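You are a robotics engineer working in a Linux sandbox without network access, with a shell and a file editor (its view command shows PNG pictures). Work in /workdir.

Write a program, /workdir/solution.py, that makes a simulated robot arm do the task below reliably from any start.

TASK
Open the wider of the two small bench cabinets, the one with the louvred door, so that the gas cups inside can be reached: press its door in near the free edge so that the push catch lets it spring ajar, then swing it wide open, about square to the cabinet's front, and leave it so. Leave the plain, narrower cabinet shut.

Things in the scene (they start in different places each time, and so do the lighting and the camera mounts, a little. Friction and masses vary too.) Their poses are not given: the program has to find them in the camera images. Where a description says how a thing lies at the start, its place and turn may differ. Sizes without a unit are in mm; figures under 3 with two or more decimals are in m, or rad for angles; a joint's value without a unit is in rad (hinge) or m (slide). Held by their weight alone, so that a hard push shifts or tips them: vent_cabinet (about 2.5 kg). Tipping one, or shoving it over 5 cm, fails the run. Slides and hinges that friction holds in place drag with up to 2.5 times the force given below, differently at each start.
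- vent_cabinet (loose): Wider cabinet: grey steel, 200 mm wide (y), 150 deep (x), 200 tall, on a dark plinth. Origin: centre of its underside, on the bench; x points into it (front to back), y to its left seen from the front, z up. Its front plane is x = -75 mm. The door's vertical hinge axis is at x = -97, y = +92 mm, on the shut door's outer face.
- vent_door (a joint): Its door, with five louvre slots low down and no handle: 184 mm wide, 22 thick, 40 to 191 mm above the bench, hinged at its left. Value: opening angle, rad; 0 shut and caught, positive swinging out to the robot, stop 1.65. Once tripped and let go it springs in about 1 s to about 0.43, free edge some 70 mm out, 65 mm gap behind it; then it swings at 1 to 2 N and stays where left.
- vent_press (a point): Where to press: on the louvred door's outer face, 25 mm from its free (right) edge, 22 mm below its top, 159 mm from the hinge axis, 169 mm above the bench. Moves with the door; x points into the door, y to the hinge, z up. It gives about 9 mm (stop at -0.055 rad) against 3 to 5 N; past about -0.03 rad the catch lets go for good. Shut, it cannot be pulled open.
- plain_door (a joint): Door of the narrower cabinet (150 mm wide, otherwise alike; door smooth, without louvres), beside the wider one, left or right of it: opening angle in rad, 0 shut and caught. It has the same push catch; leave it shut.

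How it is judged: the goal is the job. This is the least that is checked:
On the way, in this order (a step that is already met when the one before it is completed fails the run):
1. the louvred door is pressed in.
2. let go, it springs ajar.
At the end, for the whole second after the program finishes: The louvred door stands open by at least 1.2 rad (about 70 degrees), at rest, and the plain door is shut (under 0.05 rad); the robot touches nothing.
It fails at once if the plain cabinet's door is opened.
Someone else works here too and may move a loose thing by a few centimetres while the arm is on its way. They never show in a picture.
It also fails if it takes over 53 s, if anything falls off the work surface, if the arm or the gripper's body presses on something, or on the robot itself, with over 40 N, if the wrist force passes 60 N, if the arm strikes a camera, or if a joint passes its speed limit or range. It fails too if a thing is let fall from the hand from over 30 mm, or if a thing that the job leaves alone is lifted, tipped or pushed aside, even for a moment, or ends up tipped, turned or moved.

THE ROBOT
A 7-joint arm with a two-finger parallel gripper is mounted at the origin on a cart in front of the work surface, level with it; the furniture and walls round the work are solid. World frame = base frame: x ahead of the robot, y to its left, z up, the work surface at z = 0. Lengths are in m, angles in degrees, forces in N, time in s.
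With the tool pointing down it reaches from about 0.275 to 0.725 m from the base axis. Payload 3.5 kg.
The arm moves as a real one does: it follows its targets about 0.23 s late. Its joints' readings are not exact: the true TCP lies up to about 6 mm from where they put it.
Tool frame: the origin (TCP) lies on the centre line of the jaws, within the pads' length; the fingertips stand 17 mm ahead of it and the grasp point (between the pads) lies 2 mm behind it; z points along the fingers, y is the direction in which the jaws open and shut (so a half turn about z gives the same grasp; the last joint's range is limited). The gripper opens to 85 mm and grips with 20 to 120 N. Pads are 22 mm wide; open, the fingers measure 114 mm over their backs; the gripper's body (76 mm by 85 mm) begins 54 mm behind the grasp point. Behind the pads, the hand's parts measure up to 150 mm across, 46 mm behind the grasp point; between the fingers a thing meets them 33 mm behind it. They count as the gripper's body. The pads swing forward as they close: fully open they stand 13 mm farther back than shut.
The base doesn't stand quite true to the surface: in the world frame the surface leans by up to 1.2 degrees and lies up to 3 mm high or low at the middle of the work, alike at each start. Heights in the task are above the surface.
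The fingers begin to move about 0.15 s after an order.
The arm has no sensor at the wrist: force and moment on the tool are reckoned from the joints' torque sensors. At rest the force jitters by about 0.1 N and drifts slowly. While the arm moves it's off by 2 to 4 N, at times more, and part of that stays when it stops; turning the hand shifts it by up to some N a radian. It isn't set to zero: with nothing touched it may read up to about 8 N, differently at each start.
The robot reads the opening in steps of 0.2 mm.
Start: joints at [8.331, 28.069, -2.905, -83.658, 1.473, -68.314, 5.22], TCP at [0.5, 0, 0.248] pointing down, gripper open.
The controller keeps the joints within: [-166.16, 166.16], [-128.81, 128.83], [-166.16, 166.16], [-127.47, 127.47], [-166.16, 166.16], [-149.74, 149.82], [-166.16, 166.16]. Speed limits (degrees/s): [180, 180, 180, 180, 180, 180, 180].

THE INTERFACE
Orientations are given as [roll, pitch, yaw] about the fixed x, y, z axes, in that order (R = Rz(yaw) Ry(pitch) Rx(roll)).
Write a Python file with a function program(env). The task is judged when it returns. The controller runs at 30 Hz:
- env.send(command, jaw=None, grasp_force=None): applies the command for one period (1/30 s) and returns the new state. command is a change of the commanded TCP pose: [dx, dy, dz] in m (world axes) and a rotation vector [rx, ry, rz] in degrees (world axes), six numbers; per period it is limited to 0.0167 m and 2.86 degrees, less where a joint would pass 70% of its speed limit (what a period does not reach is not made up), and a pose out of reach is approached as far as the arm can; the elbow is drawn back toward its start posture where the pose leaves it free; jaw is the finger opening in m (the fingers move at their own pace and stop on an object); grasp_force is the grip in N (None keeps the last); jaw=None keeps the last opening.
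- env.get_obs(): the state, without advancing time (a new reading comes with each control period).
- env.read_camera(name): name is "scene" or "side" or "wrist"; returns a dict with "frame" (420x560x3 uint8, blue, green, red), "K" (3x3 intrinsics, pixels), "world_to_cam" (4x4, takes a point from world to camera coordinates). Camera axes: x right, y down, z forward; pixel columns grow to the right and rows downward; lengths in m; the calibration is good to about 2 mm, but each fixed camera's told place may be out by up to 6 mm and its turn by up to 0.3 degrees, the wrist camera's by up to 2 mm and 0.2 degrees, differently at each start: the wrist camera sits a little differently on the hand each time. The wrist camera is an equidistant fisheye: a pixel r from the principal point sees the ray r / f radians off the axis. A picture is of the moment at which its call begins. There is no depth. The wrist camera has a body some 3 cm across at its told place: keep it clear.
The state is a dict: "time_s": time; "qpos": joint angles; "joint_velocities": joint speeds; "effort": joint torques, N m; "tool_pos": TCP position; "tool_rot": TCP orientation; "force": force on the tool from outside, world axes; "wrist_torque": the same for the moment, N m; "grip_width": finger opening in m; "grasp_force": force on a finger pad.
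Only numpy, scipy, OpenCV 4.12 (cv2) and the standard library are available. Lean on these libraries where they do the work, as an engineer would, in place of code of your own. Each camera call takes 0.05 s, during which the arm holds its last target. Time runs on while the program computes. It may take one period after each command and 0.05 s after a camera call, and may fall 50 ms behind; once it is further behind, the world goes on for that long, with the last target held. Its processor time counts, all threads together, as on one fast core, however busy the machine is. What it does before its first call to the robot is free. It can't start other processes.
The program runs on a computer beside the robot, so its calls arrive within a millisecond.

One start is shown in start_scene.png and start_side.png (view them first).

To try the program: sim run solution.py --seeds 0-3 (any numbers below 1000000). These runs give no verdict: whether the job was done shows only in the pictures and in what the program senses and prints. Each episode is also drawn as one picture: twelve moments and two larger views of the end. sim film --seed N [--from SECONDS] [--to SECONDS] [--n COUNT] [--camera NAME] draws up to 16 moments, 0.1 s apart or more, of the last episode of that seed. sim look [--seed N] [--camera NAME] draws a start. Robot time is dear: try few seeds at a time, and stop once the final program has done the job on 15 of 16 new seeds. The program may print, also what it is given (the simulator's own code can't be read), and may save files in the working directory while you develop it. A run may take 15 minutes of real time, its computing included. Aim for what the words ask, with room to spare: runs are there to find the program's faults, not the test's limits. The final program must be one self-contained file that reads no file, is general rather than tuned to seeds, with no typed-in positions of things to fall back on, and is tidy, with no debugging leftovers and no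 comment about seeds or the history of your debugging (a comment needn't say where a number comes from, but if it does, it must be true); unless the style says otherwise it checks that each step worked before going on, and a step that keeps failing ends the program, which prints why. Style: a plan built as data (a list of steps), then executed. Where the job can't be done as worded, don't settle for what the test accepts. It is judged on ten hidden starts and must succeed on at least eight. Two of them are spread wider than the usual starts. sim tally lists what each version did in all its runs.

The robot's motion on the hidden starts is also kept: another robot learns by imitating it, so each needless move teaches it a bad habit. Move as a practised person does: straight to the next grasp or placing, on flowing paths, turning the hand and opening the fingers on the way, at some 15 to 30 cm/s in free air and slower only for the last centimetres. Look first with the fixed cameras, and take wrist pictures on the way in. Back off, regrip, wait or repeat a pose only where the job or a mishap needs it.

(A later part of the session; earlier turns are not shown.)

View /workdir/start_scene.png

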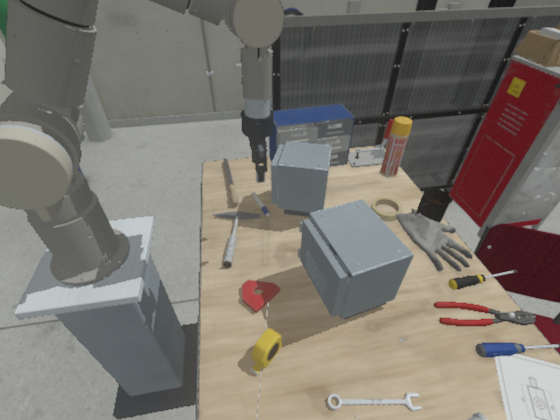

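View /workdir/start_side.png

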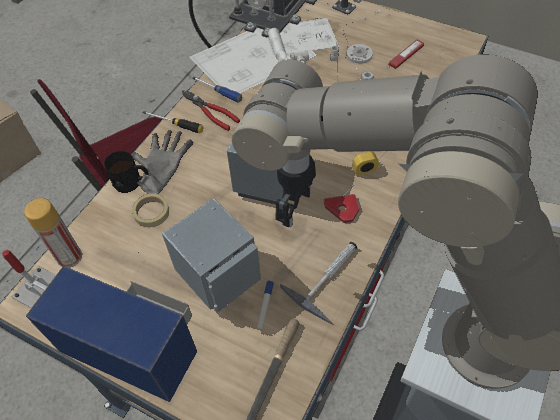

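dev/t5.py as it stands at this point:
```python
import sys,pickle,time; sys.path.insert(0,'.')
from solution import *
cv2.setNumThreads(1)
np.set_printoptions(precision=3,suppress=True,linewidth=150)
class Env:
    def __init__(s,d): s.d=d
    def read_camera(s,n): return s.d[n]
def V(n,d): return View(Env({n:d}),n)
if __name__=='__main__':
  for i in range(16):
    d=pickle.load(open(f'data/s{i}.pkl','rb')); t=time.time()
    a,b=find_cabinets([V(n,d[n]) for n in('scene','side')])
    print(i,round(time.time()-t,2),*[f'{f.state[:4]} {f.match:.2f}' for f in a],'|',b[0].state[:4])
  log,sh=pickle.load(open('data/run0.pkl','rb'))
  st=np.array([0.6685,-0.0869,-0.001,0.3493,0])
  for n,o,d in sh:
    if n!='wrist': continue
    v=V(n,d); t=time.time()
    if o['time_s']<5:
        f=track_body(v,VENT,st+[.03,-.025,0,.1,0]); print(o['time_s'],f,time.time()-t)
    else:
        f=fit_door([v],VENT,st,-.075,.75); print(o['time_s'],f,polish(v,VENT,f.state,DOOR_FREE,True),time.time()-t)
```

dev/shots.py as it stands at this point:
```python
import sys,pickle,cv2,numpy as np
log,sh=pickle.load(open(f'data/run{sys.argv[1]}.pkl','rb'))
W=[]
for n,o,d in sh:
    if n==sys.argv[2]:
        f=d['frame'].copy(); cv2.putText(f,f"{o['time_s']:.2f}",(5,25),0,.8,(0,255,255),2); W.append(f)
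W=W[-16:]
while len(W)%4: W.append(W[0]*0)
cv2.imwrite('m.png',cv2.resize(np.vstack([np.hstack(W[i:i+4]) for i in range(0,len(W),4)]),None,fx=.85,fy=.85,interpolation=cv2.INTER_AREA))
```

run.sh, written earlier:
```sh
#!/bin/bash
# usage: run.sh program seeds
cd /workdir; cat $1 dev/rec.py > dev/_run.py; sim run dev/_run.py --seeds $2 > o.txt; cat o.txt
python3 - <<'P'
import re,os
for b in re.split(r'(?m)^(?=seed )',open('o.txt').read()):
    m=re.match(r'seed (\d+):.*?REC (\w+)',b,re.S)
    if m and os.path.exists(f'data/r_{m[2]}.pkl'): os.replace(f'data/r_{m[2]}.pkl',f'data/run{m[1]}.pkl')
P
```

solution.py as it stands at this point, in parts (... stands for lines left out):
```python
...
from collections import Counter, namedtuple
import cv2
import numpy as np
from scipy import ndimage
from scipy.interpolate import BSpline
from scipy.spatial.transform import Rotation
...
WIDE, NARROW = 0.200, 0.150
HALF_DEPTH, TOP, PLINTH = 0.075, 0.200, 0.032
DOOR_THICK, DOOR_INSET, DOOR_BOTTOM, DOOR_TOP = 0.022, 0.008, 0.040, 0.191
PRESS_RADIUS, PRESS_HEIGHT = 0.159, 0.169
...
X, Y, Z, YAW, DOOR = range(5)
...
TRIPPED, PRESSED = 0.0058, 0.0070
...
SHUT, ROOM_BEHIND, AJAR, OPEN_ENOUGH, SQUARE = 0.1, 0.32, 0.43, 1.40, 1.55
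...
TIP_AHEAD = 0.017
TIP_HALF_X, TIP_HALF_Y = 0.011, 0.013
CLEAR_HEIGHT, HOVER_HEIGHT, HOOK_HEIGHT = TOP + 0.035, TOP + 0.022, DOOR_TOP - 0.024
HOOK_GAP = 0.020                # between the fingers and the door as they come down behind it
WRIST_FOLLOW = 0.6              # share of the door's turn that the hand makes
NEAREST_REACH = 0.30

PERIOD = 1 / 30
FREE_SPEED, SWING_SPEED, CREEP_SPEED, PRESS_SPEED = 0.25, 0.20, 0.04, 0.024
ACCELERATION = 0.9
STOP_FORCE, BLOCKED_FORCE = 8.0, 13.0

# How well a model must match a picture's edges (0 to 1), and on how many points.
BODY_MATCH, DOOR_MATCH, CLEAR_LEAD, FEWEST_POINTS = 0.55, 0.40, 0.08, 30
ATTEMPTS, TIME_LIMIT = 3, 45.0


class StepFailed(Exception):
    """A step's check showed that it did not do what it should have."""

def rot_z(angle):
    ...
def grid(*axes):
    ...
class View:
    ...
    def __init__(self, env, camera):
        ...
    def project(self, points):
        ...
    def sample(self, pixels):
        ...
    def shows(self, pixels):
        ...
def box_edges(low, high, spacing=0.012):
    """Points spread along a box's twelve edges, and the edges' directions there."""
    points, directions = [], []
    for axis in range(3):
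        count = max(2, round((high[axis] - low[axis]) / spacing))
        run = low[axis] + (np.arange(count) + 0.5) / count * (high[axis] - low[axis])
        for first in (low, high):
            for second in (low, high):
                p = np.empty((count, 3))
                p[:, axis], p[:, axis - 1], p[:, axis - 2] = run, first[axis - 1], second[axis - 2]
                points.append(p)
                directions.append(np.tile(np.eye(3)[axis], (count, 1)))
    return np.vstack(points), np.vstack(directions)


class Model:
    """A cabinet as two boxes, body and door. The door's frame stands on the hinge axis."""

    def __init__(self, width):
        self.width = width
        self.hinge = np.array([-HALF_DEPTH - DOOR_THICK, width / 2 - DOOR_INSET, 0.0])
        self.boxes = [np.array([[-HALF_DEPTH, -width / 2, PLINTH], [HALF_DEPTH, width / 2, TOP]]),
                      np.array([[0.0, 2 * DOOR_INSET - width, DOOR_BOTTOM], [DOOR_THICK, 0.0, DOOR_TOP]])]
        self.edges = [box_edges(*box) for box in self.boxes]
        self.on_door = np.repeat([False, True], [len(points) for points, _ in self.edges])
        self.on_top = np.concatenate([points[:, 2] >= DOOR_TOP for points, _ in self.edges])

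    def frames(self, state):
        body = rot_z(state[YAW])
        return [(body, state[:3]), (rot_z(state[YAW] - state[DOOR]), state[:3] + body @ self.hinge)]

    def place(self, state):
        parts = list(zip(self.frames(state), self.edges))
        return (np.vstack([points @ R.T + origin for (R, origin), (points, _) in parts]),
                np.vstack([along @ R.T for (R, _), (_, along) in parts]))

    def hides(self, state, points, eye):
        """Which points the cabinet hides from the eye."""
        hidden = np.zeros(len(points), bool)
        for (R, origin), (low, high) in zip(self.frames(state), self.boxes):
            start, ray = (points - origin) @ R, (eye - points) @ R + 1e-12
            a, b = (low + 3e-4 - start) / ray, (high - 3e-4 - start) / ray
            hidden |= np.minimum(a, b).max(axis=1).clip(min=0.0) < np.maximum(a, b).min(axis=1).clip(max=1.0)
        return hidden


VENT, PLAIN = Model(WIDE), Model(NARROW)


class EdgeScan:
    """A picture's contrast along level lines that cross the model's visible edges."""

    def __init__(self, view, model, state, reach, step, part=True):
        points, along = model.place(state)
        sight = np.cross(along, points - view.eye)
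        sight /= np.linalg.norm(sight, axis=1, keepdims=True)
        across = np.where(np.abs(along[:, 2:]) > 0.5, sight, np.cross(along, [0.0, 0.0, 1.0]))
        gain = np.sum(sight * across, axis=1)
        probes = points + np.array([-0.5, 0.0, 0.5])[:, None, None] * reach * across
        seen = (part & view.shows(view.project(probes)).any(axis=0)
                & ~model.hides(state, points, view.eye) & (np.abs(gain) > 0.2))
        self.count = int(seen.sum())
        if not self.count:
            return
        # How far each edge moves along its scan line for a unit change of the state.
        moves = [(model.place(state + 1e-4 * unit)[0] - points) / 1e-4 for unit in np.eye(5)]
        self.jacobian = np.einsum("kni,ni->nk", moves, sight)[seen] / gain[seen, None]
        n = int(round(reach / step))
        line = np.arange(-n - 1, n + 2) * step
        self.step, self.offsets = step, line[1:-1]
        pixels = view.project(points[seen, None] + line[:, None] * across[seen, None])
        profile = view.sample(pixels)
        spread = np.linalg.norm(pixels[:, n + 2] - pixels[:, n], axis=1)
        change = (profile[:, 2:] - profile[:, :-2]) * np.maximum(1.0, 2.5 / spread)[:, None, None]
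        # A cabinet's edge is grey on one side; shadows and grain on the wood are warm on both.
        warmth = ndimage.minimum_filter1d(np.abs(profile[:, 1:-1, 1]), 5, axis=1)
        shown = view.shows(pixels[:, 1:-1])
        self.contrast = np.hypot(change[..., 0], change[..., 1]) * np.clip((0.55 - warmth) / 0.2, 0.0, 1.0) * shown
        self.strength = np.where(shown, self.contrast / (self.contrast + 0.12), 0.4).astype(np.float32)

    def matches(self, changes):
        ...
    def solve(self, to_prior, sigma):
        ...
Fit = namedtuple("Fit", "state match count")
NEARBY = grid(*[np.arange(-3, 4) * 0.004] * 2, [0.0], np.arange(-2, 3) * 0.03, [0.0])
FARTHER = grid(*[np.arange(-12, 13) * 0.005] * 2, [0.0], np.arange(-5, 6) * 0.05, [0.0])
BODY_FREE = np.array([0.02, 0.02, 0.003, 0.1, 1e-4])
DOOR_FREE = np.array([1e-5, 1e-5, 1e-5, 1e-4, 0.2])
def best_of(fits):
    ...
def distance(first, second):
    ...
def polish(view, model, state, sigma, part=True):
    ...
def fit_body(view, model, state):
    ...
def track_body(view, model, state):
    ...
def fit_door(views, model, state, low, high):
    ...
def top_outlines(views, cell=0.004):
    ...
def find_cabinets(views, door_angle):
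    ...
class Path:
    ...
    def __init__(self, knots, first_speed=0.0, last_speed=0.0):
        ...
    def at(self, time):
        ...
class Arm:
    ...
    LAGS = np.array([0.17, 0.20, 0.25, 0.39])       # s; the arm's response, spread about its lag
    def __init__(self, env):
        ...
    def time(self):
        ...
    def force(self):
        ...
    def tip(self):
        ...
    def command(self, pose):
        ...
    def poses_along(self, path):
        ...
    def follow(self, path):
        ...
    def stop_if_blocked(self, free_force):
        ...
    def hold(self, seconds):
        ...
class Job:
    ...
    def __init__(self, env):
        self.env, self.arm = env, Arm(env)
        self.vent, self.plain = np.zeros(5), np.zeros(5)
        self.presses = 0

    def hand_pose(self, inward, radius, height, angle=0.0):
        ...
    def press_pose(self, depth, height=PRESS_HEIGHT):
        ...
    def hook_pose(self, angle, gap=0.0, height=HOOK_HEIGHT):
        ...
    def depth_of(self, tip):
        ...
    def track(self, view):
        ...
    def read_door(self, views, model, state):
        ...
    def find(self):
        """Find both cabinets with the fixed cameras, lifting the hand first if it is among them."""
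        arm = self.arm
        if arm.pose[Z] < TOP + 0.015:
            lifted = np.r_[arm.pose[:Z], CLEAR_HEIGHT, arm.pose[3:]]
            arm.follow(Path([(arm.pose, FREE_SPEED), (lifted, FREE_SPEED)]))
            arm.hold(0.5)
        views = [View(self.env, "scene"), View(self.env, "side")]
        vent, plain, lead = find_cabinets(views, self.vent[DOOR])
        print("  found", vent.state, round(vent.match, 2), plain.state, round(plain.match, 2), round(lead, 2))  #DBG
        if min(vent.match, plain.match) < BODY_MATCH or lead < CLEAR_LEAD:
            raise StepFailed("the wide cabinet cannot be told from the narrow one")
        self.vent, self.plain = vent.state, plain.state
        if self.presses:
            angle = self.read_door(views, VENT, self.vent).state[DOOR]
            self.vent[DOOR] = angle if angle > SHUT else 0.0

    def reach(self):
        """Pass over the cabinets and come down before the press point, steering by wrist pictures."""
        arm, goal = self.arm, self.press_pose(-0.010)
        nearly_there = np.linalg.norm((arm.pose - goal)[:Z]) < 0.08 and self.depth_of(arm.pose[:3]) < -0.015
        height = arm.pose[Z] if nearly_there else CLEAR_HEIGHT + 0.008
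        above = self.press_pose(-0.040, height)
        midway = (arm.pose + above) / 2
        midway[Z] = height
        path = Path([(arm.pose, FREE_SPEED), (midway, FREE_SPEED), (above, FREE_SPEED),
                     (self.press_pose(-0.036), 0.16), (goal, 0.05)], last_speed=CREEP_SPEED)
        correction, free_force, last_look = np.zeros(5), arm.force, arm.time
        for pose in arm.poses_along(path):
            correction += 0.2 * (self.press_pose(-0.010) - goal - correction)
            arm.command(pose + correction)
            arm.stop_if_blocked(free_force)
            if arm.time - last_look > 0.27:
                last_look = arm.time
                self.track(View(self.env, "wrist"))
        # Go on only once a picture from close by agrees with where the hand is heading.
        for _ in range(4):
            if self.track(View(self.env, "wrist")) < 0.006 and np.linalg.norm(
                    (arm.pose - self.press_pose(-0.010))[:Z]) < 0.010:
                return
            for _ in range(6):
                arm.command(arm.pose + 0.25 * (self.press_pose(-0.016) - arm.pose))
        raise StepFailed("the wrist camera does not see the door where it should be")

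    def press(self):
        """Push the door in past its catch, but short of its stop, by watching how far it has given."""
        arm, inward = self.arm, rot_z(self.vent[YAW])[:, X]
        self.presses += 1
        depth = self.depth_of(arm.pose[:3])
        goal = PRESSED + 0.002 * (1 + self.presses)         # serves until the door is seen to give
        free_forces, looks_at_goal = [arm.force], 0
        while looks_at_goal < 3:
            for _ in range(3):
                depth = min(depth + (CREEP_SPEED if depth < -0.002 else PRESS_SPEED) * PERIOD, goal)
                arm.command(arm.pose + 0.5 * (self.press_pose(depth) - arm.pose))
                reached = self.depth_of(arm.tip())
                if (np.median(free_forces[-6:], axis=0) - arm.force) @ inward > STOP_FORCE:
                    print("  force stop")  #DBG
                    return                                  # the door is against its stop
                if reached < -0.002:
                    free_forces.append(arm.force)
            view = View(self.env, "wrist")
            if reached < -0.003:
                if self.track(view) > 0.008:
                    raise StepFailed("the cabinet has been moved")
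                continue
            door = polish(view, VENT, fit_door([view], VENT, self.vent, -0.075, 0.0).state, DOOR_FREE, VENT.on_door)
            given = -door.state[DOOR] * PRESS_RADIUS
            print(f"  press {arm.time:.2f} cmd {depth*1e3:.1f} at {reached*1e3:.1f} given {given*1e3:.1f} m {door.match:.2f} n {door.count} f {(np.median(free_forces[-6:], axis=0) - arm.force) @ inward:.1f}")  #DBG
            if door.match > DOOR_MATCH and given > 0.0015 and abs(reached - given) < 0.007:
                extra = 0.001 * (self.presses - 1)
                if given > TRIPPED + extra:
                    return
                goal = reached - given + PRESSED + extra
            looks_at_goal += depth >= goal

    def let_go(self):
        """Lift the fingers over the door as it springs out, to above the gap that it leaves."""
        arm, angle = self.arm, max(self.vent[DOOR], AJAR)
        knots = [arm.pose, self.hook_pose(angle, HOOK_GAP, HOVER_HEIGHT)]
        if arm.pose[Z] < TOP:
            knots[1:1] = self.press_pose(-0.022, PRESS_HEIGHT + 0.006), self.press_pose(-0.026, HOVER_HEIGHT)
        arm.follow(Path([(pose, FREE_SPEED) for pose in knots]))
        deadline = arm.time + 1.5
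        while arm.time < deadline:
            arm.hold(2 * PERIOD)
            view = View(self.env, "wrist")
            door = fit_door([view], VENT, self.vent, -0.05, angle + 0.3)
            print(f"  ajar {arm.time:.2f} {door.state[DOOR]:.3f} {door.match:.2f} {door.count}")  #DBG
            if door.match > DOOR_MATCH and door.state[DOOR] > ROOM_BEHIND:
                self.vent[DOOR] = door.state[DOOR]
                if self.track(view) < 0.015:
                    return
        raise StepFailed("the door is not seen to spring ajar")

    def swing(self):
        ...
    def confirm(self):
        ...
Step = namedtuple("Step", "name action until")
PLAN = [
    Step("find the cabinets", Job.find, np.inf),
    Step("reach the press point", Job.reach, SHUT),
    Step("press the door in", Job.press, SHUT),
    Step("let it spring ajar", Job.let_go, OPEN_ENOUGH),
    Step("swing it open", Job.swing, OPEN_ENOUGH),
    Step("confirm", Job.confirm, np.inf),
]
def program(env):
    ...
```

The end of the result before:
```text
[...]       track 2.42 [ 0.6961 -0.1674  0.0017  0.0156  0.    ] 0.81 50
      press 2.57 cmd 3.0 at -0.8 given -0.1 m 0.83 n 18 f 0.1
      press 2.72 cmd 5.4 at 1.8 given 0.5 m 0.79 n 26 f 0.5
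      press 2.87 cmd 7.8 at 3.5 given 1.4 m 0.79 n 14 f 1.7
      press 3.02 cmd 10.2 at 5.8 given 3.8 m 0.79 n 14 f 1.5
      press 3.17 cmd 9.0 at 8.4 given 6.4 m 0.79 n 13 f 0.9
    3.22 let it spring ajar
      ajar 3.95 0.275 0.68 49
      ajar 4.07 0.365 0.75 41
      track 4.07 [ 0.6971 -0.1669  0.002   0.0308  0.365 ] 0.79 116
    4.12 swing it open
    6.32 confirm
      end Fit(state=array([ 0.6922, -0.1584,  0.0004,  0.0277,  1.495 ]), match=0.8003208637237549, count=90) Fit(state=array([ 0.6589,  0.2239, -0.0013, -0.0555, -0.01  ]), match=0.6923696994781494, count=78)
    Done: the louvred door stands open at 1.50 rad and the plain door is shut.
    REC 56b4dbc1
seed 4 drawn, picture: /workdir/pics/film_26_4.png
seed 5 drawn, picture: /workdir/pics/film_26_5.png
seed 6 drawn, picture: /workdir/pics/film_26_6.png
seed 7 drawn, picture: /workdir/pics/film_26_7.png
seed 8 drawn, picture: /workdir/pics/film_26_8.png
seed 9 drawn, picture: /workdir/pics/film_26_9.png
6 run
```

```bash
cd /workdir; cat > dev/audit.py <<'E'
from t5 import *
for s in sys.argv[1:]:
    log,sh=pickle.load(open(f'data/run{s}.pkl','rb'))
    F=[(n,d) for n,o,d in sh if n!='wrist']; v0=[V(*f) for f in F[:2]]; v1=[V(*f) for f in F[-2:]]
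    vent,plain,lead=find_cabinets(v0,0.0); out=[]
    for m,f,ang in((VENT,vent,1.53),(PLAIN,plain,0)):
        k=int(np.argmax([fit_body(v,m,f.state).match for v in v1[:1]]))
        a=fit_body(v0[k],m,f.state); st=a.state.copy(); st[4]=ang
        b=track_body(v1[k],m,st); d=fit_door([v1[k]],m,b.state,-.05,1.7)
        out.append(f"moved {np.linalg.norm((b.state-a.state)[:2])*1e3:.1f}mm {np.degrees(b.state[3]-a.state[3]):.1f}deg door {d.state[4]:.2f}")
    tips=np.array([o['tool_pos']+Rotation.from_euler('xyz',o['tool_rot'],degrees=True).apply([0,0,.017]) for c,o in log])
    p=(tips-plain.state[:3])@rot_z(plain.state[3]); lo,hi=np.array([-.097,-.075,0]),np.array([.075,.075,.2])
    cl=np.linalg.norm(np.maximum(0,np.maximum(lo-p,p-hi)),axis=1).min()
    q=np.array([o['qpos'] for c,o in log])
    print(s,'vent',vent.state[[0,1,3]],out[0],'| plain',out[1],f'| tip-plain {cl*1e3:.0f}mm lead {lead:.2f} |q|max',np.abs(q).max(0).round())
E
OMP_NUM_THREADS=1 python3 dev/audit.py 1 2 3 4 5 6 7 8 9; python3 dev/shots.py 7 wrist
```

View /workdir/m.png

```text
1 vent [ 0.665  0.059 -0.463] moved 1.3mm -0.1deg door 1.58 | plain moved 0.2mm -0.0deg door -0.04 | tip-plain 229mm lead 0.59 |q|max [ 48.  42.  18.  93.   3.  75. 114.]
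2 vent [ 0.693 -0.112 -0.087] moved 0.3mm 0.4deg door 1.54 | plain moved 0.8mm -0.1deg door -0.01 | tip-plain 177mm lead 0.42 |q|max [22. 36. 23. 98.  8. 68. 57.]
3 vent [0.686 0.146 0.247] moved 1.1mm -0.7deg door 1.51 | plain moved 0.7mm 0.0deg door -0.03 | tip-plain 82mm lead 0.57 |q|max [45. 34. 21. 98.  7. 68. 64.]
4 vent [ 0.676 -0.243 -0.246] moved 0.3mm -0.2deg door 1.55 | plain moved 0.7mm 0.1deg door -0.01 | tip-plain 132mm lead 0.38 |q|max [21. 37. 23. 95.  9. 68. 53.]
5 vent [ 0.662  0.131 -0.367] moved 1.4mm -1.3deg door 1.45 | plain moved 0.5mm 0.3deg door -0.01 | tip-plain 51mm lead 0.47 |q|max [ 52.  42.  17.  93.   4.  70. 112.]
6 vent [ 0.606 -0.209 -0.034] moved 0.6mm 0.3deg door 1.49 | plain moved 0.8mm 0.2deg door -0.01 | tip-plain 126mm lead 0.51 |q|max [ 25.  33.  23. 106.  11.  68.  33.]
7 vent [0.62  0.098 0.402] moved 1.2mm 1.4deg door 1.51 | plain moved 0.2mm -0.0deg door 0.01 | tip-plain 114mm lead 0.42 |q|max [ 32.  30.  22. 108.  10.  68.  37.]
8 vent [ 0.656 -0.147  0.167] moved 2.5mm 0.6deg door 1.51 | plain moved 1.6mm -1.0deg door -0.03 | tip-plain 146mm lead 0.39 |q|max [ 23.  35.  22. 103.  11.  68.  38.]
9 vent [ 0.691 -0.158  0.022] moved 1.8mm 0.3deg door 1.50 | plain moved 0.4mm -0.1deg door -0.01 | tip-plain 168mm lead 0.45 |q|max [21. 37. 22. 98.  9. 68. 38.]
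```

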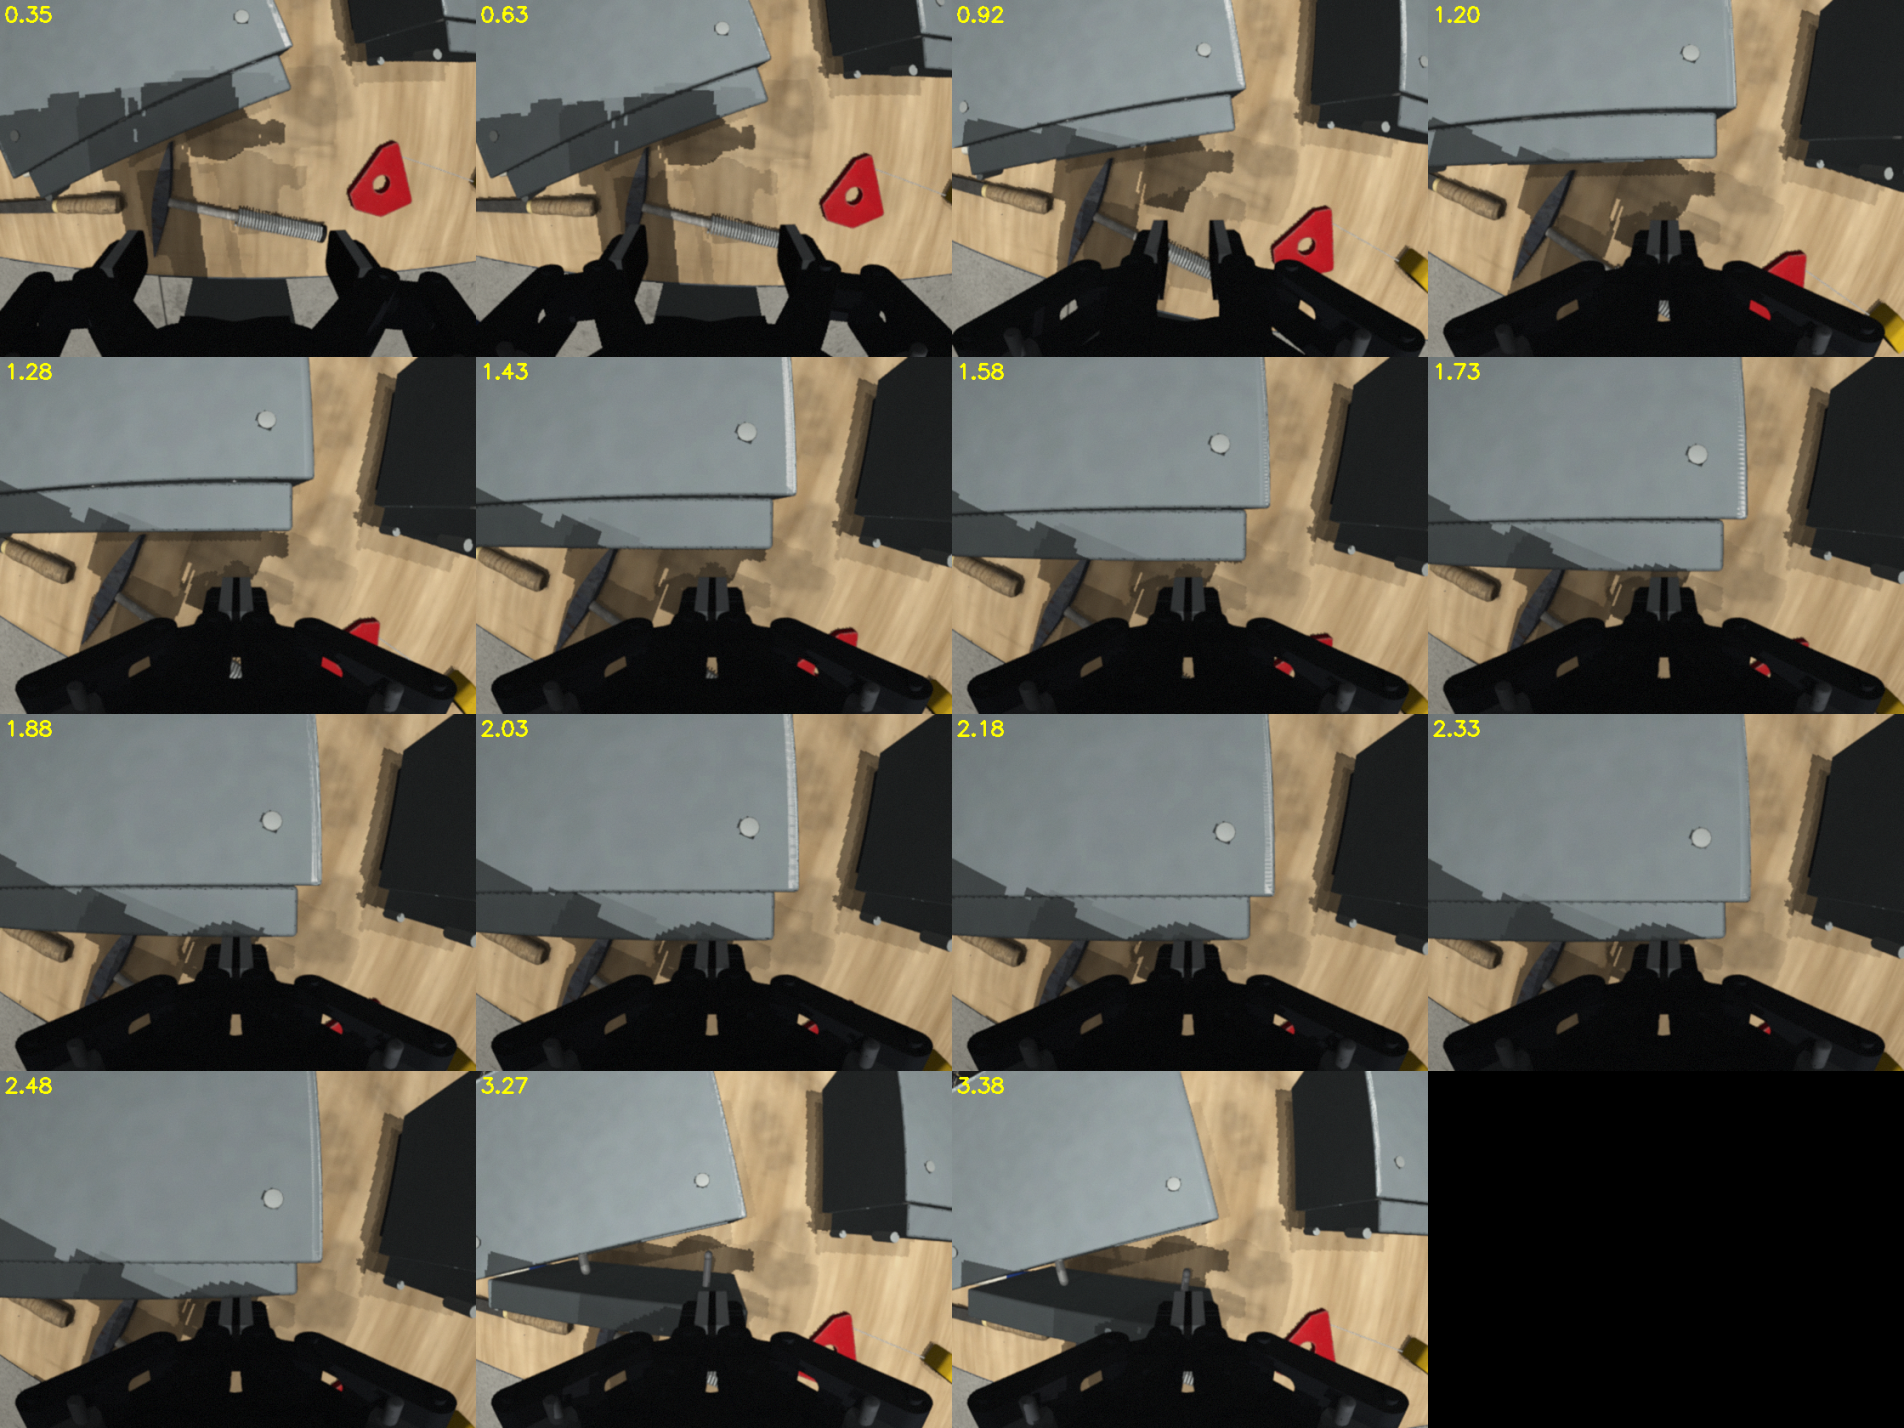

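```bash
cd /workdir; python3 - <<'E'
s=open('solution.py').read()
s=s.replace("""                self.vent[DOOR] = door.state[DOOR]
                if self.track(view) < 0.015:
                    return
""","""                body = track_body(view, VENT, door.state)
                if body.match > BODY_MATCH and distance(body, door) < 0.012:
                    self.vent = door.state
                    return
""")
open('solution.py','w').write(s)
E
cat > dev/inject.py <<'E'

def _shifted(env, T, dx, dy, dyaw):
    class W:
        get_obs=staticmethod(env.get_obs); send=staticmethod(env.send)
        def read_camera(s,n):
            t=env.get_obs()['time_s']; d=dict(env.read_camera(n))
            if t<T:
                c=np.array([.65,0,0]); M=np.eye(4); M[:3,:3]=rot_z(dyaw); M[:3,3]=c-M[:3,:3]@c+[dx,dy,0]
                d['world_to_cam']=d['world_to_cam']@np.linalg.inv(M)
            return d
    return W()
_p0=program
def program(env):
    if MODE[0]=='move': return _p0(_shifted(env,*MODE[1:]))
    global PRESSED,TRIPPED,SQUARE
    import sys
    if MODE[0]=='faults':
        press,swing=Job.press,Job.swing; n=Counter()
        def p(job):
            global PRESSED,TRIPPED
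            n['p']+=1; old=PRESSED,TRIPPED
            if n['p']==1: PRESSED,TRIPPED=.001,.001
            press(job); PRESSED,TRIPPED=old
        def w(job):
            global SQUARE
            n['w']+=1; old=SQUARE
            if n['w']==1: SQUARE=1.0
            swing(job); SQUARE=old; job.vent[DOOR]=old
        PLAN[2]=PLAN[2]._replace(action=p); PLAN[4]=PLAN[4]._replace(action=w)
        _p0(env)
E
t(){ (cat solution.py; echo "MODE=$1"; cat dev/inject.py) > dev/_i.py; echo "== $1"; dev/run.sh dev/_i.py $2 | grep -v "drawn\|^1 run\|REC"; }
t "('move',1.0,0.03,0.02,0.1)" 10; t "('move',1.3,-0.02,-0.035,-0.08)" 12; t "('faults',)" 14
```

```text
== ('move',1.0,0.03,0.02,0.1)
seed 10: ran (8.12 s, 0.2 s of it while the program computed)
  peaks (forces smoothed over 0.04 s; joint_speed as a share of its limit): {'wrist_N': 3.52, 'joint_speed': 0.32}
  printed:
    0.00 find the cabinets
      found [ 0.7318 -0.2377  0.0004 -0.0471  0.    ] 0.72 [ 0.6598  0.1865 -0.0009  0.038  -0.    ] 0.66 0.33
    0.30 reach the press point
      track 0.33 [ 0.7313 -0.2414  0.0004 -0.0278  0.    ] 0.53 58
      track 0.62 [ 0.7312 -0.2419  0.0001 -0.0295  0.    ] 0.57 65
      track 0.90 [ 0.731  -0.2452 -0.0003 -0.038   0.    ] 0.65 88
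      track 1.18 [ 0.6734 -0.2699 -0.0004 -0.148   0.    ] 0.66 122
      track 1.47 [ 0.6736 -0.27   -0.0003 -0.1553  0.    ] 0.71 112
      track 1.75 [ 0.6741 -0.2694 -0.0007 -0.1434  0.    ] 0.7 109
      track 2.03 [ 0.6738 -0.2689 -0.0009 -0.1477  0.    ] 0.69 95
      track 2.18 [ 0.6737 -0.269  -0.0009 -0.1433  0.    ] 0.7 87
    2.23 press the door in
      track 2.33 [ 0.6739 -0.2699 -0.0013 -0.148   0.    ] 0.73 86
      track 2.48 [ 0.6735 -0.2699 -0.0011 -0.15    0.    ] 0.81 49
      track 2.63 [ 0.6736 -0.2699 -0.0008 -0.1504  0.    ] 0.82 50
      press 2.78 cmd 3.1 at -1.2 given -0.4 m 0.81 n 26 f 0.4
      press 2.93 cmd 5.5 at 1.4 given -0.6 m 0.78 n 26 f -0.2
      press 3.08 cmd 7.9 at 3.4 given 0.6 m 0.81 n 17 f 2.0
      press 3.23 cmd 10.3 at 5.4 given 2.5 m 0.82 n 13 f 3.1
      press 3.38 cmd 9.9 at 8.0 given 5.1 m 0.82 n 12 f 3.2
      press 3.53 cmd 9.9 at 9.5 given 6.6 m 0.82 n 12 f 2.8
    3.58 let it spring ajar
      ajar 4.32 0.270 0.62 47
      ajar 4.43 0.350 0.73 41
    4.48 swing it open
    6.72 confirm
      end Fit(state=array([ 0.6765, -0.2613, -0.0007, -0.1393,  1.55  ]), match=0.7089755535125732, count=75) Fit(state=array([ 0.6536,  0.1671, -0.0015, -0.0661,  0.035 ]), match=0.624085545539856, count=78)
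    Done: the louvred door stands open at 1.55 rad and the plain door is shut.
== ('move',1.3,-0.02,-0.035,-0.08)
seed 12: ran (9.6 s, 0.6 s of it while the program computed)
  peaks (forces smoothed over 0.04 s; joint_speed as a share of its limit): {'wrist_N': 4.11, 'joint_speed': 0.35}
  printed:
    0.00 find the cabinets
      found [ 0.6208  0.0208 -0.0004 -0.0801 -0.    ] 0.82 [ 0.6225 -0.2111 -0.0007  0.0293  0.    ] 0.77 0.62
    0.37 reach the press point
      track 0.40 [ 0.6253  0.0135  0.0001 -0.105  -0.    ] 0.76 70
      track 0.68 [ 0.6255  0.0135  0.0004 -0.1056 -0.    ] 0.76 84
      track 0.97 [ 0.6251  0.0151  0.0005 -0.099   0.    ] 0.72 100
      track 1.22 [ 0.6246  0.0148  0.0008 -0.0935  0.    ] 0.72 102
    1.27 press the door in
      track 1.37 [ 0.642   0.0476  0.0003 -0.0286  0.    ] 0.71 100
    Step 'press the door in' failed: the cabinet has been moved.
    1.42 find the cabinets
      found [ 0.636   0.0551 -0.0003 -0.0024  0.    ] 0.84 [ 0.6567 -0.1762 -0.0007  0.11    0.    ] 0.77 0.5
    2.92 reach the press point
      track 2.95 [ 0.6403  0.0498 -0.0007 -0.0214 -0.    ] 0.74 94
      track 3.23 [ 0.6407  0.0499 -0.0007 -0.0009 -0.    ] 0.77 78
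      track 3.52 [ 0.6398  0.049  -0.0005 -0.0104 -0.    ] 0.76 95
      track 3.70 [ 0.641   0.0478 -0.0001 -0.023   0.    ] 0.83 50
    3.75 press the door in
      track 3.85 [ 0.6413  0.0479  0.0005 -0.0239  0.    ] 0.83 46
      track 4.00 [ 0.6413  0.048   0.0011 -0.0252  0.    ] 0.83 49
      track 4.15 [ 0.6414  0.048   0.0014 -0.0265  0.    ] 0.8 46
      press 4.30 cmd 2.9 at -2.1 given 0.0 m 0.77 n 14 f -0.8
      press 4.45 cmd 5.3 at 0.7 given 0.2 m 0.83 n 12 f 1.4
      press 4.60 cmd 7.7 at 2.6 given 2.0 m 0.83 n 12 f 4.0
      press 4.75 cmd 8.6 at 4.9 given 4.4 m 0.80 n 12 f 2.7
      press 4.90 cmd 8.6 at 6.9 given 6.2 m 0.82 n 11 f 3.5
      press 5.05 cmd 8.7 at 8.4 given 7.7 m 0.82 n 11 f 2.9
    5.10 let it spring ajar
      ajar 5.83 0.265 0.76 62
      ajar 5.95 0.350 0.71 47
    6.00 swing it open
    8.20 confirm
      end Fit(state=array([ 0.6364,  0.0555,  0.0006, -0.0013,  1.52  ]), match=0.7699910998344421, count=90) Fit(state=array([ 0.6567, -0.1758, -0.001 ,  0.1104, -0.01  ]), match=0.6662770509719849, count=78)
    Done: the louvred door stands open at 1.52 rad and the plain door is shut.
== ('faults',)
seed 14: ran (9.17 s, 0.52 s of it while the program computed)
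  peaks (forces smoothed over 0.04 s; joint_speed as a share of its limit): {'wrist_N': 3.4, 'joint_speed': 0.41}
  printed:
    0.00 find the cabinets
      found [ 0.616   0.058  -0.0003  0.3445 -0.    ] 0.69 [ 0.6321 -0.2716  0.     -0.3054 -0.    ] 0.67 0.5
    0.40 reach the press point
      track 0.43 [ 0.6175  0.0526 -0.0019  0.3281 -0.    ] 0.68 48
      track 0.72 [ 0.6174  0.0527 -0.0022  0.3302  0.    ] 0.68 51
      track 1.00 [ 0.6177  0.0518 -0.0029  0.3285  0.    ] 0.65 68
      track 1.28 [ 0.6174  0.0519 -0.0025  0.3309  0.    ] 0.68 51
      track 1.28 [ 0.6174  0.052  -0.0021  0.3312  0.    ] 0.67 49
    1.38 press the door in
      track 1.48 [ 0.6176  0.0518 -0.0015  0.328   0.    ] 0.68 48
      track 1.63 [ 0.6176  0.0519 -0.0009  0.3263  0.    ] 0.69 50
      track 1.78 [ 0.6177  0.0519 -0.0007  0.3237  0.    ] 0.66 48
      press 1.93 cmd 2.8 at -1.5 given 0.0 m 0.77 n 14 f 0.3
      press 2.08 cmd 5.0 at 1.8 given 0.1 m 0.82 n 12 f 0.3
      press 2.23 cmd 5.0 at 3.4 given 1.5 m 0.82 n 12 f 3.5
      press 2.38 cmd 5.0 at 4.5 given 2.6 m 0.82 n 12 f 3.6
    2.43 let it spring ajar
      ajar 3.13 0.265 0.72 62
      ajar 3.25 0.350 0.72 46
    3.30 swing it open
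    5.10 confirm
      end Fit(state=array([ 0.617 ,  0.0578, -0.0011,  0.3519,  1.01  ]), match=0.6791770458221436, count=90) Fit(state=array([ 0.6321, -0.2716,  0.    , -0.3041, -0.01  ]), match=0.5190060138702393, count=54)
    Step 'confirm' failed: the louvred door is not seen to stand wide open.
    5.20 find the cabinets
      found [ 0.6165  0.0583 -0.0004  0.3498  1.55  ] 0.61 [ 0.6321 -0.2716  0.     -0.3049 -0.    ] 0.66 0.44
    5.52 let it spring ajar
      ajar 5.88 0.950 0.51 59
    5.93 swing it open
    7.77 confirm
      end Fit(state=array([ 0.6174,  0.0579, -0.0011,  0.3513,  1.53  ]), match=0.7052317261695862, count=75) Fit(state=array([ 0.6321, -0.2716,  0.0001, -0.3049, -0.01  ]), match=0.5174601674079895, count=54)
    Done: the louvred door stands open at 1.53 rad and the plain door is shut.
```

```bash
cd /workdir; python3 - <<'E'
s=open('solution.py').read()
def rep(a,b):
    global s
    assert s.count(a)==1,a
    s=s.replace(a,b)
a=s.index("        # Go on only once a picture"); b=s.index("    def press(self)")
s=s[:a]+'''        self.line_up()

    def line_up(self):
        """Check from close by that the hand is before the press point; follow the cabinet if it was moved."""
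        arm = self.arm
        for _ in range(4):
            steady = self.track(View(self.env, "wrist")) < 0.006
            if steady and np.linalg.norm((arm.pose - self.press_pose(-0.010))[:Z]) < 0.010:
                return
            drawn_back = arm.pose.copy()
            drawn_back[:3] -= max(0.0, self.depth_of(arm.pose[:3]) + 0.016) * rot_z(self.vent[YAW])[:, X]
            arm.follow(Path([(pose, FREE_SPEED) for pose in (arm.pose, drawn_back, self.press_pose(-0.016))]))
        raise StepFailed("the wrist camera does not see the door where it should be")

'''+s[b:]
rep('''                    raise StepFailed("the cabinet has been moved")
''','''                    self.line_up()
                    depth = self.depth_of(arm.pose[:3])
''')
rep('''        nearly_there = np.linalg.norm((arm.pose - goal)[:Z]) < 0.08 and self.depth_of(arm.pose[:3]) < -0.015
        height = arm.pose[Z] if nearly_there else CLEAR_HEIGHT + 0.008
        above = self.press_pose(-0.040, height)
''','''        height, standoff, gap = CLEAR_HEIGHT + 0.008, 0.050, -self.depth_of(arm.pose[:3])
        if gap > 0.015 and np.linalg.norm((arm.pose - goal)[:Z]) < 0.08:     # already before the door
            height, standoff = arm.pose[Z], np.clip(gap, 0.030, standoff)
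        above = self.press_pose(-standoff, height)
''')
rep("(self.press_pose(-0.036), 0.16)","(self.press_pose(-0.85 * standoff), 0.16)")
rep("= 0.55, 0.40, 0.08, 30","= 0.50, 0.40, 0.08, 30")
rep("self.vent, self.plain = np.zeros(5), np.zeros(5)","self.vent, self.plain = np.zeros(5), None")
rep('''        self.vent, self.plain = vent.state, plain.state
        if self.presses:
''','''        looked_before = self.plain is not None
        self.vent, self.plain = vent.state, plain.state
        if looked_before:
''')
rep('''    """A picture's contrast along level lines that cross the model's visible edges."""''','''    """A picture's contrast along level lines that cross the model's visible edges.

    The lines run `reach` to either side; `part` is a mask that picks some of the edge points.
    """''')
rep('''        self.strength = np.where(shown''','''        # What is out of sight counts neither for nor against a fit.
        self.strength = np.where(shown''')
open('solution.py','w').write(s)
E
sed -i 's/PRESSED,TRIPPED=.001,.001/PRESSED,TRIPPED=-.0035,-.0035/; s/SQUARE=1.0/SQUARE=1.55/' dev/inject.py
t(){ (cat solution.py; echo "MODE=$1"; cat dev/inject.py) > dev/_i.py; echo "== $1"; dev/run.sh dev/_i.py $2 | grep -v "drawn\|^1 run\|REC"; }
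t "('move',1.45,-0.02,-0.035,-0.08)" 12; t "('faults',)" 11;  t "('move',1.0,0.04,0.0,0.0)" 15
```

```text
== ('move',1.45,-0.02,-0.035,-0.08)
seed 12: ran (7.85 s, 0.27 s of it while the program computed)
  peaks (forces smoothed over 0.04 s; joint_speed as a share of its limit): {'wrist_N': 3.34, 'joint_speed': 0.35}
  printed:
    0.00 find the cabinets
      found [ 0.6208  0.0208 -0.0004 -0.0801 -0.    ] 0.82 [ 0.6225 -0.2111 -0.0007  0.0293  0.    ] 0.77 0.62
    0.37 reach the press point
      track 0.40 [ 0.6253  0.0135  0.0001 -0.105  -0.    ] 0.76 70
      track 0.68 [ 0.6255  0.0135  0.0003 -0.1052 -0.    ] 0.77 75
      track 0.97 [ 0.625   0.0149  0.0003 -0.1036  0.    ] 0.74 102
      track 1.25 [ 0.6247  0.0145  0.0006 -0.0971  0.    ] 0.72 101
      track 1.33 [ 0.6246  0.0146  0.0007 -0.0906  0.    ] 0.73 99
    1.38 press the door in
      track 1.48 [ 0.6403  0.0498  0.0008 -0.0003  0.    ] 0.68 99
      track 1.48 [ 0.6406  0.0496  0.0008 -0.0018  0.    ] 0.71 99
      track 1.95 [ 0.6412  0.0484  0.0011 -0.0162  0.    ] 0.83 49
      track 2.10 [ 0.6413  0.0481  0.0017 -0.0238  0.    ] 0.84 46
      track 2.25 [ 0.6414  0.0482  0.002  -0.0247  0.    ] 0.83 49
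      track 2.40 [ 0.6414  0.0482  0.0023 -0.0257  0.    ] 0.82 49
      track 2.55 [ 0.6414  0.0482  0.0023 -0.0268  0.    ] 0.81 50
      track 2.70 [ 0.6415  0.0482  0.0023 -0.0263  0.    ] 0.77 45
      press 2.85 cmd 4.6 at -0.1 given 0.1 m 0.80 n 13 f -0.8
      press 3.00 cmd 7.0 at 1.9 given 1.6 m 0.79 n 13 f 1.6
      press 3.15 cmd 7.3 at 4.5 given 4.1 m 0.78 n 13 f 1.2
      press 3.30 cmd 7.4 at 6.4 given 5.9 m 0.83 n 11 f 2.5
    3.35 let it spring ajar
      ajar 4.08 0.265 0.75 62
      ajar 4.20 0.350 0.71 47
    4.25 swing it open
    6.45 confirm
      end Fit(state=array([ 0.6359,  0.0559,  0.0013, -0.0018,  1.52  ]), match=0.7697855234146118, count=90) Fit(state=array([ 0.6355, -0.2084, -0.0008,  0.0089, -0.01  ]), match=0.46431776881217957, count=78)
    Done: the louvred door stands open at 1.52 rad and the plain door is shut.
== ('faults',)
seed 11: ran (12.75 s, 0.58 s of it while the program computed)
  peaks (forces smoothed over 0.04 s; joint_speed as a share of its limit): {'wrist_N': 3.81, 'joint_speed': 0.3}
  printed:
    0.00 find the cabinets
      found [ 0.6077 -0.2794 -0.0015 -0.04   -0.    ] 0.79 [ 0.6605  0.2031 -0.0004 -0.138  -0.    ] 0.77 0.44
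    0.46 reach the press point
      track 0.49 [ 0.6174 -0.2808 -0.0015 -0.0063 -0.    ] 0.78 36
      track 0.78 [ 0.6168 -0.2832 -0.0015 -0.0188 -0.    ] 0.73 39
      track 1.06 [ 0.612  -0.2884 -0.0015 -0.0512 -0.    ] 0.68 61
      track 1.34 [ 0.6114 -0.2895 -0.0012 -0.0519  0.    ] 0.71 137
      track 1.62 [ 0.6119 -0.2878 -0.0009 -0.051   0.    ] 0.76 74
      track 1.91 [ 0.6124 -0.2845 -0.0007 -0.0451  0.    ] 0.7 108
      track 2.19 [ 0.6125 -0.2844 -0.0016 -0.0404  0.    ] 0.7 108
      track 2.48 [ 0.6129 -0.2823 -0.0012 -0.0334  0.    ] 0.69 87
      track 2.56 [ 0.6136 -0.2834 -0.0012 -0.0504  0.    ] 0.75 86
    2.61 press the door in
      track 2.71 [ 0.6126 -0.2831 -0.0007 -0.047   0.    ] 0.82 49
      track 2.86 [ 0.6126 -0.2829 -0.0003 -0.0469  0.    ] 0.83 48
      track 3.01 [ 0.6128 -0.2828  0.0002 -0.0479  0.    ] 0.82 49
      press 3.16 cmd 0.5 at -1.3 given 0.4 m 0.82 n 27 f 0.0
      press 3.31 cmd 0.5 at 0.5 given 0.1 m 0.80 n 27 f 0.4
      press 3.46 cmd 0.5 at 1.0 given -0.1 m 0.80 n 27 f 0.0
    3.51 let it spring ajar
      ajar 4.21 0.000 0.74 36
      ajar 4.33 0.000 0.74 36
      ajar 4.44 0.000 0.73 36
      ajar 4.56 -0.010 0.73 37
      ajar 4.67 -0.010 0.73 37
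      ajar 4.79 -0.010 0.72 37
      ajar 4.91 -0.010 0.72 37
      ajar 5.03 -0.010 0.73 36
      ajar 5.14 -0.010 0.73 36
      ajar 5.26 -0.010 0.73 37
      ajar 5.38 -0.010 0.73 37
      ajar 5.49 -0.010 0.73 37
      ajar 5.61 -0.010 0.73 37
      ajar 5.72 -0.010 0.73 37
    Step 'let it spring ajar' failed: the door is not seen to spring ajar.
    5.78 find the cabinets
      found [ 0.6233 -0.2775 -0.0002 -0.0343  0.    ] 0.8 [ 0.6605  0.203  -0.0004 -0.1406 -0.    ] 0.76 0.54
    6.10 reach the press point
      track 6.13 [ 0.613  -0.2825 -0.0005 -0.0437 -0.    ] 0.8 81
      track 6.42 [ 0.612  -0.282  -0.0006 -0.0387 -0.    ] 0.76 76
      track 6.70 [ 0.6128 -0.2823 -0.0006 -0.0457 -0.    ] 0.74 98
      track 6.82 [ 0.6125 -0.2823 -0.0008 -0.0421 -0.    ] 0.76 91
    6.87 press the door in
      track 6.97 [ 0.6126 -0.2828 -0.0004 -0.0467 -0.    ] 0.8 50
      track 7.12 [ 0.6125 -0.2828 -0.     -0.0475  0.    ] 0.82 49
      track 7.27 [ 0.6128 -0.2829  0.0004 -0.0488  0.    ] 0.83 47
      press 7.42 cmd 3.1 at -2.4 given 0.2 m 0.83 n 26 f -0.2
      press 7.57 cmd 5.5 at 0.9 given 0.2 m 0.80 n 27 f -0.1
      press 7.72 cmd 7.9 at 3.3 given 0.5 m 0.84 n 17 f 1.2
      press 7.87 cmd 10.3 at 5.6 given 2.7 m 0.87 n 12 f 2.0
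      press 8.02 cmd 10.9 at 8.0 given 5.1 m 0.87 n 11 f 2.8
      press 8.17 cmd 10.9 at 9.9 given 7.0 m 0.87 n 11 f 1.6
    8.22 let it spring ajar
      ajar 8.95 0.250 0.70 57
      ajar 9.07 0.350 0.68 43
    9.12 swing it open
    11.35 confirm
      end Fit(state=array([ 0.6088, -0.2798, -0.0019, -0.0247,  1.555 ]), match=0.7622210383415222, count=75) Fit(state=array([ 0.6605,  0.2034, -0.0008, -0.141 , -0.01  ]), match=0.727107584476471, count=79)
    Done: the louvred door stands open at 1.56 rad and the plain door is shut.
== ('move',1.0,0.04,0.0,0.0)
seed 15: ran (6.88 s, 0.47 s of it while the program computed)
  peaks (forces smoothed over 0.04 s; joint_speed as a share of its limit): {'wrist_N': 20.97, 'joint_speed': 0.35}
  printed:
    0.00 find the cabinets
      found [ 0.6781 -0.0743 -0.0002 -0.2871 -0.    ] 0.77 [ 0.7197  0.1588 -0.0006 -0.2418 -0.    ] 0.83 0.38
    0.38 reach the press point
      track 0.41 [ 0.6819 -0.0712 -0.0005 -0.2919  0.    ] 0.8 64
      track 0.69 [ 0.6824 -0.0713 -0.0008 -0.2835  0.    ] 0.68 66
      track 0.97 [ 0.6851 -0.0733  0.     -0.3077  0.    ] 0.6 70
      track 1.26 [ 0.6439 -0.0725 -0.0008 -0.2986  0.    ] 0.6 62
    Step 'reach the press point' failed: the hand has met something in its way.
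    1.41 find the cabinets
      found [ 0.6393 -0.0741 -0.0003 -0.2774  0.    ] 0.75 [ 0.6797  0.1587 -0.0006 -0.2422 -0.    ] 0.83 0.32
    2.67 let it spring ajar
      ajar 3.20 0.400 0.59 34
    3.25 swing it open
    5.48 confirm
      end Fit(state=array([ 0.6344, -0.0669, -0.001 , -0.261 ,  1.515 ]), match=0.7803436517715454, count=90) Fit(state=array([ 0.68  ,  0.1586, -0.0012, -0.2435, -0.035 ]), match=0.7327834963798523, count=78)
    Done: the louvred door stands open at 1.51 rad and the plain door is shut.
```

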